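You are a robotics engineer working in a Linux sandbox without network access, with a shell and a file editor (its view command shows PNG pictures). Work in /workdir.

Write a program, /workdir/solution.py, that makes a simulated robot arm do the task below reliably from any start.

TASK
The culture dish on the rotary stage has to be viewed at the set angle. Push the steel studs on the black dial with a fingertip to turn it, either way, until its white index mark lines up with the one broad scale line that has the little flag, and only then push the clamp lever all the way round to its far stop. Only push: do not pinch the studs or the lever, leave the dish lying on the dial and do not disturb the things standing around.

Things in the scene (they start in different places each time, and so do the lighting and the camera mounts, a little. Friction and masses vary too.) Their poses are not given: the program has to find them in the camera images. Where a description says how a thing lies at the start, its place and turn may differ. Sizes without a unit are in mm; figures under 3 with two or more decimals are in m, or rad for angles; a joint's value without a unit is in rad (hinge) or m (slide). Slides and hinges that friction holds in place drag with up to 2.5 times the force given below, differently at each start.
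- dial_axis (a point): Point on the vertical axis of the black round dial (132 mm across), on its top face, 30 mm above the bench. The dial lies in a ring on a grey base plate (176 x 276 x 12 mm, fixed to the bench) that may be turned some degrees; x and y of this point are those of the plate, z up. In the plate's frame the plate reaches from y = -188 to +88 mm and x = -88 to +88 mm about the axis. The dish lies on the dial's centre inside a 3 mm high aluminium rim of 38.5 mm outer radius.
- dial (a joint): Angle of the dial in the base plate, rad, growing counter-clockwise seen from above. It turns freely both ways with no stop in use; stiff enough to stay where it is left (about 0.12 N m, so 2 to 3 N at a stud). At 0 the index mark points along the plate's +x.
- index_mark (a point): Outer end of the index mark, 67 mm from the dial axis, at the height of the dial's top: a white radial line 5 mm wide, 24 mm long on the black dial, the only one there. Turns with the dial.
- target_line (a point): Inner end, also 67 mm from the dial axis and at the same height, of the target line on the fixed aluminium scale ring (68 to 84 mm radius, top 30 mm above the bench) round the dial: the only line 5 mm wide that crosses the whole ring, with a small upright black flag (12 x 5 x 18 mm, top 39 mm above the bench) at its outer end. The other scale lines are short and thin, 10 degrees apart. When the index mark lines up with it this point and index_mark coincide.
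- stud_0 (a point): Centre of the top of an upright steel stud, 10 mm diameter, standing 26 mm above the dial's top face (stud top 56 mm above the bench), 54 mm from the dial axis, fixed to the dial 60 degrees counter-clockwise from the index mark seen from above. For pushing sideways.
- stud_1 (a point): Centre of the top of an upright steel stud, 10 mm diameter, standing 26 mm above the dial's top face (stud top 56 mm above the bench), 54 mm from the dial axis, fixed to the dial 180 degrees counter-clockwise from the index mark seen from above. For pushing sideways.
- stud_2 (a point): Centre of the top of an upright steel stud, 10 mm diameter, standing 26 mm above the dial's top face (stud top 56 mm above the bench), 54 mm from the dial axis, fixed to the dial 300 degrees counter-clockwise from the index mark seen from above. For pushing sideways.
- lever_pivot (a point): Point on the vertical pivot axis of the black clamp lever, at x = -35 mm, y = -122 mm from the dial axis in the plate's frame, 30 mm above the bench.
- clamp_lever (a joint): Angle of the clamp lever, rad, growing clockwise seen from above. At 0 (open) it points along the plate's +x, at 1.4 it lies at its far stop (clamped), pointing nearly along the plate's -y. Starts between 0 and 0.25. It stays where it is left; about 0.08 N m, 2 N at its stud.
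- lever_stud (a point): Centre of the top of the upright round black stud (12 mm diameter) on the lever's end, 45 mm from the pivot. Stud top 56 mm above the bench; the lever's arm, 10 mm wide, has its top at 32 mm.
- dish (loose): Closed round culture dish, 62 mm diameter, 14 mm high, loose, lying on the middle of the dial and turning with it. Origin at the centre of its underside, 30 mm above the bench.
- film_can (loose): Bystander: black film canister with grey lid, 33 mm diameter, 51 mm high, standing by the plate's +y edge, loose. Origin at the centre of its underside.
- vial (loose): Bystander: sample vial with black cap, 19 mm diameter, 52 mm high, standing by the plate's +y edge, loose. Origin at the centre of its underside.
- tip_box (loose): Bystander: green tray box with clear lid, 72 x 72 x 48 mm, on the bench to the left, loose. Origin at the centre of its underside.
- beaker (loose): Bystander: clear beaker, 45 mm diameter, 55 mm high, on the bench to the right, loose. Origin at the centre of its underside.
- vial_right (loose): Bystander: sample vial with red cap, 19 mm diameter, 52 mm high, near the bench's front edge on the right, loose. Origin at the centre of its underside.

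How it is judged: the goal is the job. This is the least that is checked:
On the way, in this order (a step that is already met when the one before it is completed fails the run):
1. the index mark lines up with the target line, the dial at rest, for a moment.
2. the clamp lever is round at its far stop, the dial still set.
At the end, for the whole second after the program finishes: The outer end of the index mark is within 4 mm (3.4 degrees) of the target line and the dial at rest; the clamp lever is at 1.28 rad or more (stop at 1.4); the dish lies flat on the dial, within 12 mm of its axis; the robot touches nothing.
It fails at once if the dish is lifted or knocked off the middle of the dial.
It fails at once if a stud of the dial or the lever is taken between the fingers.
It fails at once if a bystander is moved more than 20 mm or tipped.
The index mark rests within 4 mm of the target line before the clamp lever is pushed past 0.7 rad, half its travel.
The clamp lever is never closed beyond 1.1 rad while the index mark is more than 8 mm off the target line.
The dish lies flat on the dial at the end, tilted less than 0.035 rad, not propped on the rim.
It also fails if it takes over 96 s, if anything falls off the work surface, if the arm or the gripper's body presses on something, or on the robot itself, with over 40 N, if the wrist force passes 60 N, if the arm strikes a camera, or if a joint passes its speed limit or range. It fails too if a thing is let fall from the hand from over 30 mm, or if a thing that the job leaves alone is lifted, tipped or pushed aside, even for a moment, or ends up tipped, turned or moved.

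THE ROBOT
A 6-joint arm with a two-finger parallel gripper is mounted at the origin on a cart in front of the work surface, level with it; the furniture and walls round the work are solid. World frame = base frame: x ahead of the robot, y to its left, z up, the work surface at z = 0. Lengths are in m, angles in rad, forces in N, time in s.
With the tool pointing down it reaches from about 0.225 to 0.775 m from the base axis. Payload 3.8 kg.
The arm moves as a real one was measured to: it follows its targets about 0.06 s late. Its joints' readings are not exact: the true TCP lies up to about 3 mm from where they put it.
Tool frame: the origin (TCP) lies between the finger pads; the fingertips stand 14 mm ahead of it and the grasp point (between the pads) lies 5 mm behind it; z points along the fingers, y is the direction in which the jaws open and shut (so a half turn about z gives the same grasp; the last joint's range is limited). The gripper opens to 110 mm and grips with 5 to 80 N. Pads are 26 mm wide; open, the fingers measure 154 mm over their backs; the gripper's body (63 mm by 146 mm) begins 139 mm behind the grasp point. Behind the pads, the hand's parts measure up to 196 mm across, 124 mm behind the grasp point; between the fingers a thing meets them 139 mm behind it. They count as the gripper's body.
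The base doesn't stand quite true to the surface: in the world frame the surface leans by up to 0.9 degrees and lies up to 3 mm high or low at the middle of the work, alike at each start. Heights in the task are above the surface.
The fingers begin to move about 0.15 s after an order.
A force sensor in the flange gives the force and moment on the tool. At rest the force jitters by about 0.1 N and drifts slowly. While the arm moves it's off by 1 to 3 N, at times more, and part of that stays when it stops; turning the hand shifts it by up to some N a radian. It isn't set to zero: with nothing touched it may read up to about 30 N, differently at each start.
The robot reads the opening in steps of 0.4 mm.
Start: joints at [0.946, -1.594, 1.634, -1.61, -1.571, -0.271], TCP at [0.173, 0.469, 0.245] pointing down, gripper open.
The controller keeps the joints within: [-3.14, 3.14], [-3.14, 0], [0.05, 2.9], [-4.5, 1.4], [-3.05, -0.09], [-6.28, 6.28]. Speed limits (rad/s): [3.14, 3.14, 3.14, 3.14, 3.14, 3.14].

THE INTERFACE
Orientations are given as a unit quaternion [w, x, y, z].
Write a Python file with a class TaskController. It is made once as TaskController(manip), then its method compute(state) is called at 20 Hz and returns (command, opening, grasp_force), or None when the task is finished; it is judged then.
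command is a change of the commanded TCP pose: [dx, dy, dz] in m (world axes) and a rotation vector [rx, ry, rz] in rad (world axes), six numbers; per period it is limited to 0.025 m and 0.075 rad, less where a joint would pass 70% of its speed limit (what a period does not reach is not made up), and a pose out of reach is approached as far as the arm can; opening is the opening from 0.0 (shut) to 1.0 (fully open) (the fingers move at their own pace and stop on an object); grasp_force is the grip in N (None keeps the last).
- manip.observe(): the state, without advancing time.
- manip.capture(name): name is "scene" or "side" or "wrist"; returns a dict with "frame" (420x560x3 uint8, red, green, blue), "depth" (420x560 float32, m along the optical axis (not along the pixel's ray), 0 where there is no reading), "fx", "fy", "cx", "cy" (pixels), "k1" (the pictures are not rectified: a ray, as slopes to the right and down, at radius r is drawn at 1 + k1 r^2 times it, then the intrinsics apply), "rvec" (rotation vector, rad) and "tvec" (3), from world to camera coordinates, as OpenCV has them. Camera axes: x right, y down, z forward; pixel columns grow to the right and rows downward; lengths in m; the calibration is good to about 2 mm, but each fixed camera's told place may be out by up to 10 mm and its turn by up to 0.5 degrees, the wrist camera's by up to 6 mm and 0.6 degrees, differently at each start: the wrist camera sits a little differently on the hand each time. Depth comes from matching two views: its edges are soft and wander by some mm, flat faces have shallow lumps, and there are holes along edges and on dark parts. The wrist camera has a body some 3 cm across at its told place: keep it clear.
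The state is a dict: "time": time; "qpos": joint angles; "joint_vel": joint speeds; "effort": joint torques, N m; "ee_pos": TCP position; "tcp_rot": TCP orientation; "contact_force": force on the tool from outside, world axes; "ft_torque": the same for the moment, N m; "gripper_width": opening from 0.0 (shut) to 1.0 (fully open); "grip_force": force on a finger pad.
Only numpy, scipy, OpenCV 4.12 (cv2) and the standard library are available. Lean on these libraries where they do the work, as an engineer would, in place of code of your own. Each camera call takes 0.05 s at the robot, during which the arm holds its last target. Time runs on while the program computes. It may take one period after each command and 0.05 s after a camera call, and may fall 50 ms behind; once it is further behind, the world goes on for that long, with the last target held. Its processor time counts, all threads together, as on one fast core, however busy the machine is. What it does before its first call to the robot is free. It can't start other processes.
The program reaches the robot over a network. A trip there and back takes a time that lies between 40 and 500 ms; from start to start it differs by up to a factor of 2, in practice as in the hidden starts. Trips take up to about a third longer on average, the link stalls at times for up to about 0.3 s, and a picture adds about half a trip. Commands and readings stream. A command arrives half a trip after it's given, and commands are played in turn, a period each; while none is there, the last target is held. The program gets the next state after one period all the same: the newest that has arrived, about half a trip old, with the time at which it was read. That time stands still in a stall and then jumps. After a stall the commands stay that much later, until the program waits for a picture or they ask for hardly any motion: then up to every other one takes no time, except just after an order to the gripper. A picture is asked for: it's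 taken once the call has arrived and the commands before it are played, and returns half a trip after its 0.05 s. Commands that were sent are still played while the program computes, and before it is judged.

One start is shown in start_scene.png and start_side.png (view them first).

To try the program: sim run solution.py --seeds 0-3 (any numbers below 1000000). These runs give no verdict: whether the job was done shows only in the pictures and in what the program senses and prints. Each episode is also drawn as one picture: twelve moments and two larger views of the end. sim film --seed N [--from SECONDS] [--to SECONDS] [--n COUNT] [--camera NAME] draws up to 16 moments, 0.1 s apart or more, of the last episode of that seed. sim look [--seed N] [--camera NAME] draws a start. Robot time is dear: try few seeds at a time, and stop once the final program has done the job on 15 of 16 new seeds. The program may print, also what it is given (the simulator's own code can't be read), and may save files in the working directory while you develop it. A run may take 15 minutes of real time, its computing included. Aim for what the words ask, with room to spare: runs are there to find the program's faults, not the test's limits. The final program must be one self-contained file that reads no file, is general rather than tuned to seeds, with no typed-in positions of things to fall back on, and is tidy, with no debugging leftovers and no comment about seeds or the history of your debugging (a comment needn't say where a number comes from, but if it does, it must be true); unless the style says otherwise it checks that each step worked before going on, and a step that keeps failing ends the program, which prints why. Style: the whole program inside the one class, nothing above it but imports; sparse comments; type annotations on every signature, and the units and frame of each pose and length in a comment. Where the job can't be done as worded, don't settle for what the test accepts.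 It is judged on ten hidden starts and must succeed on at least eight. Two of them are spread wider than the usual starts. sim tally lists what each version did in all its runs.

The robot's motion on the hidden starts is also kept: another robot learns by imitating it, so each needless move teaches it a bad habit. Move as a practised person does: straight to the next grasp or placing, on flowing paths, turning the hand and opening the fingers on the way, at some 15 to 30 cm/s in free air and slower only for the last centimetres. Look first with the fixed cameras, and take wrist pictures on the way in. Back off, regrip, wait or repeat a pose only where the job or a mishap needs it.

View /workdir/start_scene.png

View /workdir/start_side.png

```bash
cd /workdir; ls -la; sim --help; sim run --help; sim look --help; sim film --help; nproc; python3 -c "import cv2,scipy,numpy;print(cv2.__version__,scipy.__version__,numpy.__version__)"; pip list 2>/dev/null
```

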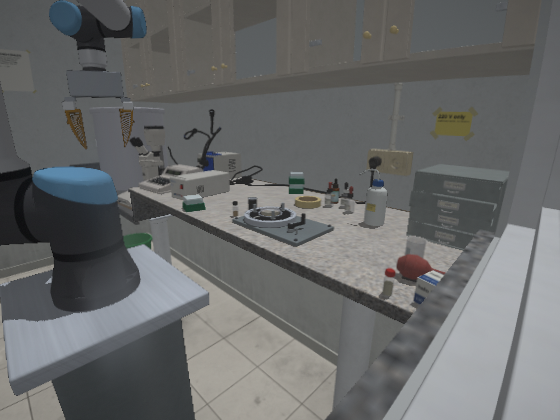

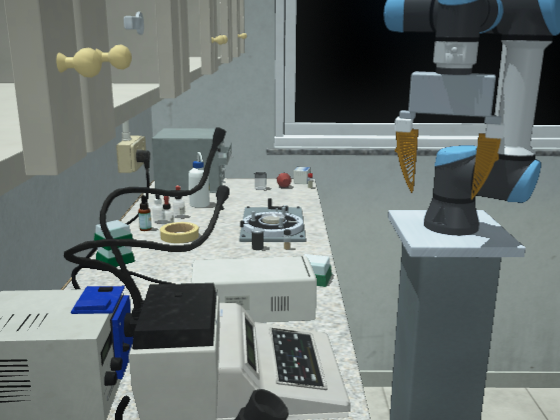

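```text
total 544
drwxr-xr-x  3 agent agent   4096 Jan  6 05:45 .
drwxr-xr-x 23 root  root    4096 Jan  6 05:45 ..
drwxr-xr-x  2 agent agent   4096 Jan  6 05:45 pics
-rw-r--r--  1 agent agent 271422 Jan  1  1970 start_scene.png
-rw-r--r--  1 agent agent 268558 Jan  1  1970 start_side.png
usage: sim [-h] {run,look,film,tally} ...

positional arguments:
  {run,look,film,tally}

options:
  -h, --help            show this help message and exit
usage: sim run [-h] [--seeds SEEDS] [--film] program

positional arguments:
  program

options:
  -h, --help     show this help message and exit
  --seeds SEEDS
  --film
usage: sim look [-h] [--seed SEED] [--camera CAMERA]

options:
  -h, --help       show this help message and exit
  --seed SEED
  --camera CAMERA
usage: sim film [-h] [--seed SEED] [--from START] [--to STOP] [--n N]
                [--camera CAMERA]

options:
  -h, --help       show this help message and exit
  --seed SEED
  --from START
  --to STOP
  --n N
  --camera CAMERA
4
4.12.0 1.16.1 2.3.5
```

```bash
cd /workdir; mkdir -p dev data; cat > dev/cap0.py <<'E'
import numpy as np, pickle, time, os
class TaskController:
    def __init__(s, m): s.m=m
    def compute(s, st):
        d={'st':st}
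        for n in ('scene','side','wrist'):
            d[n]=s.m.capture(n)
            print(n,{k:v for k,v in d[n].items() if k not in('frame','depth')}, s.m.observe()['time'])
        print(st)
        i=len([f for f in os.listdir('data') if f.startswith('s')])
        pickle.dump(d,open('data/s%d_%d.pkl'%(i,int(abs(d['scene']['tvec'][0])*1e5)),'wb'))
        return None
E
sim run dev/cap0.py --seeds 0-5; ls data pics
```

```text
seed 0: ran (1.79 s)
  peaks (forces smoothed over 0.04 s; joint_speed as a share of its limit): {'wrist_N': 0.03, 'joint_speed': 0.0}
  printed:
    scene {'fx': 284.83188976692094, 'fy': 284.83188976692094, 'cx': 282.1693939680854, 'cy': 210.5360171277451, 'k1': -0.05224677313795221, 'rvec': array([ 1.73025429, -0.75780459,  0.51298516]), 'tvec': array([-0.35979819,  0.161758  ,  0.56505668])} 0.125
    side {'fx': 567.9217249392041, 'fy': 567.9217249392041, 'cx': 275.16775154630756, 'cy': 199.69513172961078, 'k1': -0.0034436410514005473, 'rvec': array([-0.01381041, -2.52211525,  1.86809509]), 'tvec': array([0.47885217, 0.06148555, 1.60914468])} 0.2667
    wrist {'fx': 413.96258271664885, 'fy': 413.96258271664885, 'cx': 271.9179037462112, 'cy': 208.60795613213145, 'k1': 0.03250136742348245, 'rvec': array([-2.85896954,  0.51227587,  0.06177714]), 'tvec': array([0.01822515, 0.45461934, 0.57772058])} 0.4583
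    {'time': 0.0, 'qpos': array([ 0.945696, -1.594296,  1.6338  , -1.610304, -1.5708  , -0.271308]), 'joint_vel': array([ 0.00080639, -0.00090017, -0.002601  , -0.00039375, -0.00245815,
            0.00029468]), 'effort': array([-4.05244865e-02, -2.36337608e+01, -2.45534739e+01, -2.86424827e+00,
           -2.71889266e-02,  1.94232004e-02]), 'ee_pos': array([0.17322556, 0.46903313, 0.24510148]), 'tcp_rot': array([ 2.34079978e-06, -5.71638985e-01,  8.20505253e-01, -1.12555509e-06]), 'contact_force': array([ 2.63271536,  4.88907655, -8.17829457]), 'ft_torque': array([ 0.21302735, -0.02591027,  0.05386609]), 'grip_force': 0.0, 'gripper_width': 0.9991674208144797}
seed 1: ran (1.84 s)
  peaks (forces smoothed over 0.04 s; joint_speed as a share of its limit): {'wrist_N': 0.03, 'joint_speed': 0.0}
  printed:
    scene {'fx': 284.83188976692094, 'fy': 284.83188976692094, 'cx': 282.1693939680854, 'cy': 210.5360171277451, 'k1': -0.05224677313795221, 'rvec': array([ 1.74511974, -0.74006166,  0.53858563]), 'tvec': array([-0.36710878,  0.15600579,  0.53710181])} 0.1333
    side {'fx': 567.9217249392041, 'fy': 567.9217249392041, 'cx': 275.16775154630756, 'cy': 199.69513172961078, 'k1': -0.0034436410514005473, 'rvec': array([ 0.02835216,  2.53074626, -1.84671118]), 'tvec': array([0.47266611, 0.05932882, 1.62856777])} 0.3167
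    wrist {'fx': 413.96258271664885, 'fy': 413.96258271664885, 'cx': 271.9179037462112, 'cy': 208.60795613213145, 'k1': 0.03250136742348245, 'rvec': array([-2.85896959,  0.51227601,  0.06177715]), 'tvec': array([0.01822176, 0.45461877, 0.57772151])} 0.5
    {'time': 0.0, 'qpos': array([ 0.945696, -1.594296,  1.6338  , -1.610304, -1.5708  , -0.271296]), 'joint_vel': array([-0.00074703,  0.00019488, -0.00226968,  0.00044768,  0.00186453,
            0.00225474]), 'effort': array([ -0.03001387, -23.6973184 , -24.52948506,  -2.85705029,
             0.02637083,   0.04517134]), 'ee_pos': array([0.17322556, 0.46903313, 0.24510148]), 'tcp_rot': array([ 2.34080653e-06, -5.71634062e-01,  8.20508683e-01, -1.12554104e-06]), 'contact_force': array([ 0.68082078, -4.7828217 , -2.11217344]), 'ft_torque': array([ 0.0109838 , -0.01960775,  0.0594602 ]), 'grip_force': 0.0, 'gripper_width': 0.9991674208144797}
seed 2: ran (1.77 s)
  peaks (forces smoothed over 0.04 s; joint_speed as a share of its limit): {'wrist_N': 0.03, 'joint_speed': 0.0}
  printed:
    scene {'fx': 284.83188976692094, 'fy': 284.83188976692094, 'cx': 282.1693939680854, 'cy': 210.5360171277451, 'k1': -0.05224677313795221, 'rvec': array([ 1.75572907, -0.73780354,  0.53984972]), 'tvec': array([-0.36287106,  0.14633885,  0.56766801])} 0.125
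    side {'fx': 567.9217249392041, 'fy': 567.9217249392041, 'cx': 275.16775154630756, 'cy': 199.69513172961078, 'k1': -0.0034436410514005473, 'rvec': array([-0.03158324, -2.52478049,  1.84647001]), 'tvec': array([0.50658008, 0.0518705 , 1.6166546 ])} 0.2833
    wrist {'fx': 413.96258271664885, 'fy': 413.96258271664885, 'cx': 271.9179037462112, 'cy': 208.60795613213145, 'k1': 0.03250136742348245, 'rvec': array([-2.85896944,  0.51227603,  0.06177686]), 'tvec': array([0.01821782, 0.45461873, 0.57772276])} 0.4417
    {'time': 0.0, 'qpos': array([ 0.945708, -1.594296,  1.6338  , -1.610304, -1.5708  , -0.271296]), 'joint_vel': array([-0.00102716, -0.00120764,  0.00107708,  0.00135166,  0.00077606,
           -0.00135708]), 'effort': array([-4.03503672e-02, -2.37400425e+01, -2.45553681e+01, -2.86521450e+00,
           -2.27909517e-02, -3.48779785e-02]), 'ee_pos': array([0.17321993, 0.46903521, 0.24510148]), 'tcp_rot': array([ 2.34081329e-06, -5.71638985e-01,  8.20505253e-01, -1.12552700e-06]), 'contact_force': array([-0.19837014, -1.7223109 , -7.05083817]), 'ft_torque': array([-0.03306229, -0.09797677,  0.02592814]), 'grip_force': 0.0, 'gripper_width': 0.9991674208144797}
seed 3: ran (1.78 s)
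  peaks (forces smoothed over 0.04 s; joint_speed as a share of its limit): {'wrist_N': 0.03, 'joint_speed': 0.0}
  printed:
    scene {'fx': 284.83188976692094, 'fy': 284.83188976692094, 'cx': 282.1693939680854, 'cy': 210.5360171277451, 'k1': -0.05224677313795221, 'rvec': array([ 1.76593112, -0.69070082,  0.544811  ]), 'tvec': array([-0.35437764,  0.14844518,  0.55974026])} 0.1167
    side {'fx': 567.9217249392041, 'fy': 567.9217249392041, 'cx': 275.16775154630756, 'cy': 199.69513172961078, 'k1': -0.0034436410514005473, 'rvec': array([-0.03934827,  2.52126982, -1.84808628]), 'tvec': array([0.48445257, 0.07962082, 1.61336812])} 0.2917
    wrist {'fx': 413.96258271664885, 'fy': 413.96258271664885, 'cx': 271.9179037462112, 'cy': 208.60795613213145, 'k1': 0.03250136742348245, 'rvec': array([-2.85896947,  0.51227612,  0.06177693]), 'tvec': array([0.01822305, 0.4546183 , 0.577721  ])} 0.45
    {'time': 0.0, 'qpos': array([ 0.945696, -1.594296,  1.6338  , -1.610304, -1.5708  , -0.271296]), 'joint_vel': array([-0.0013971 ,  0.00092127, -0.00010559,  0.00179883, -0.00102885,
           -0.00082956]), 'effort': array([-8.09170683e-02, -2.38118234e+01, -2.45662874e+01, -2.81083738e+00,
            8.09153509e-05, -6.91501187e-03]), 'ee_pos': array([0.17322556, 0.46903313, 0.24510148]), 'tcp_rot': array([ 2.34080653e-06, -5.71634062e-01,  8.20508683e-01, -1.12554104e-06]), 'contact_force': array([2.34473924, 0.07580917, 0.38545603]), 'ft_torque': array([-0.00752224, -0.02741157,  0.02047537]), 'grip_force': 0.0, 'gripper_width': 0.9991674208144797}
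seed 4: ran (1.89 s)
  peaks (forces smoothed over 0.04 s; joint_speed as a share of its limit): {'wrist_N': 0.03, 'joint_speed': 0.0}
  printed:
    scene {'fx': 284.83188976692094, 'fy': 284.83188976692094, 'cx': 282.1693939680854, 'cy': 210.5360171277451, 'k1': -0.05224677313795221, 'rvec': array([ 1.78256357, -0.75484012,  0.53728085]), 'tvec': array([-0.36276431,  0.15655715,  0.54948887])} 0.1417
    side {'fx': 567.9217249392041, 'fy': 567.9217249392041, 'cx': 275.16775154630756, 'cy': 199.69513172961078, 'k1': -0.0034436410514005473, 'rvec': array([-0.04920556,  2.517651  , -1.85268616]), 'tvec': array([0.49671075, 0.09468019, 1.61643769])} 0.3417
    wrist {'fx': 413.96258271664885, 'fy': 413.96258271664885, 'cx': 271.9179037462112, 'cy': 208.60795613213145, 'k1': 0.03250136742348245, 'rvec': array([-2.85896945,  0.5122761 ,  0.06177704]), 'tvec': array([0.01822144, 0.45461892, 0.57772167])} 0.5333
    {'time': 0.0, 'qpos': array([ 0.945696, -1.594296,  1.6338  , -1.610304, -1.5708  , -0.271296]), 'joint_vel': array([-0.00056244,  0.00033083, -0.00099037, -0.00046154, -0.00162189,
            0.00082903]), 'effort': array([ -0.04880313, -23.77764904, -24.56650453,  -2.84599365,
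            -0.06613713,  -0.02648749]), 'ee_pos': array([0.17322556, 0.46903313, 0.24510148]), 'tcp_rot': array([ 2.34080653e-06, -5.71634062e-01,  8.20508683e-01, -1.12554104e-06]), 'contact_force': array([-5.93219325, -0.57369547, -1.74982955]), 'ft_torque': array([-0.03590382,  0.17324902,  0.07677759]), 'grip_force': 0.0, 'gripper_width': 0.9991674208144797}
seed 5: ran (1.81 s)
  peaks (forces smoothed over 0.04 s; joint_speed as a share of its limit): {'wrist_N': 0.03, 'joint_speed': 0.0}
  printed:
    scene {'fx': 284.83188976692094, 'fy': 284.83188976692094, 'cx': 282.1693939680854, 'cy': 210.5360171277451, 'k1': -0.05224677313795221, 'rvec': array([ 1.71403594, -0.74896473,  0.54807259]), 'tvec': array([-0.35738881,  0.17494248,  0.52794549])} 0.1417
    side {'fx': 567.9217249392041, 'fy': 567.9217249392041, 'cx': 275.16775154630756, 'cy': 199.69513172961078, 'k1': -0.0034436410514005473, 'rvec': array([-0.04855105, -2.53727885,  1.85109795]), 'tvec': array([0.48186755, 0.04296404, 1.6151838 ])} 0.3
    wrist {'fx': 413.96258271664885, 'fy': 413.96258271664885, 'cx': 271.9179037462112, 'cy': 208.60795613213145, 'k1': 0.03250136742348245, 'rvec': array([-2.85896954,  0.51227587,  0.06177714]), 'tvec': array([0.01822018, 0.45461891, 0.57772208])} 0.4667
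    {'time': 0.0, 'qpos': array([ 0.945696, -1.594296,  1.6338  , -1.610304, -1.5708  , -0.271308]), 'joint_vel': array([ 0.00029348,  0.00216966, -0.00144659, -0.00146379,  0.00010725,
            0.00025936]), 'effort': array([-4.40088802e-02, -2.38664821e+01, -2.46150515e+01, -2.82365400e+00,
           -7.91458862e-02,  2.26008885e-02]), 'ee_pos': array([0.17322556, 0.46903313, 0.24510148]), 'tcp_rot': array([ 2.34079978e-06, -5.71638985e-01,  8.20505253e-01, -1.12555509e-06]), 'contact_force': array([ 1.04764489, -5.7246489 , -1.14506535]), 'ft_torque': array([-0.37173991, -0.02213349, -0.23750519]), 'grip_force': 0.0, 'gripper_width': 0.9991674208144797}
6 run
data:
s0_35437.pkl
s1_36287.pkl
s2_35979.pkl
s2_36710.pkl
s4_35738.pkl
s5_36276.pkl

pics:
```

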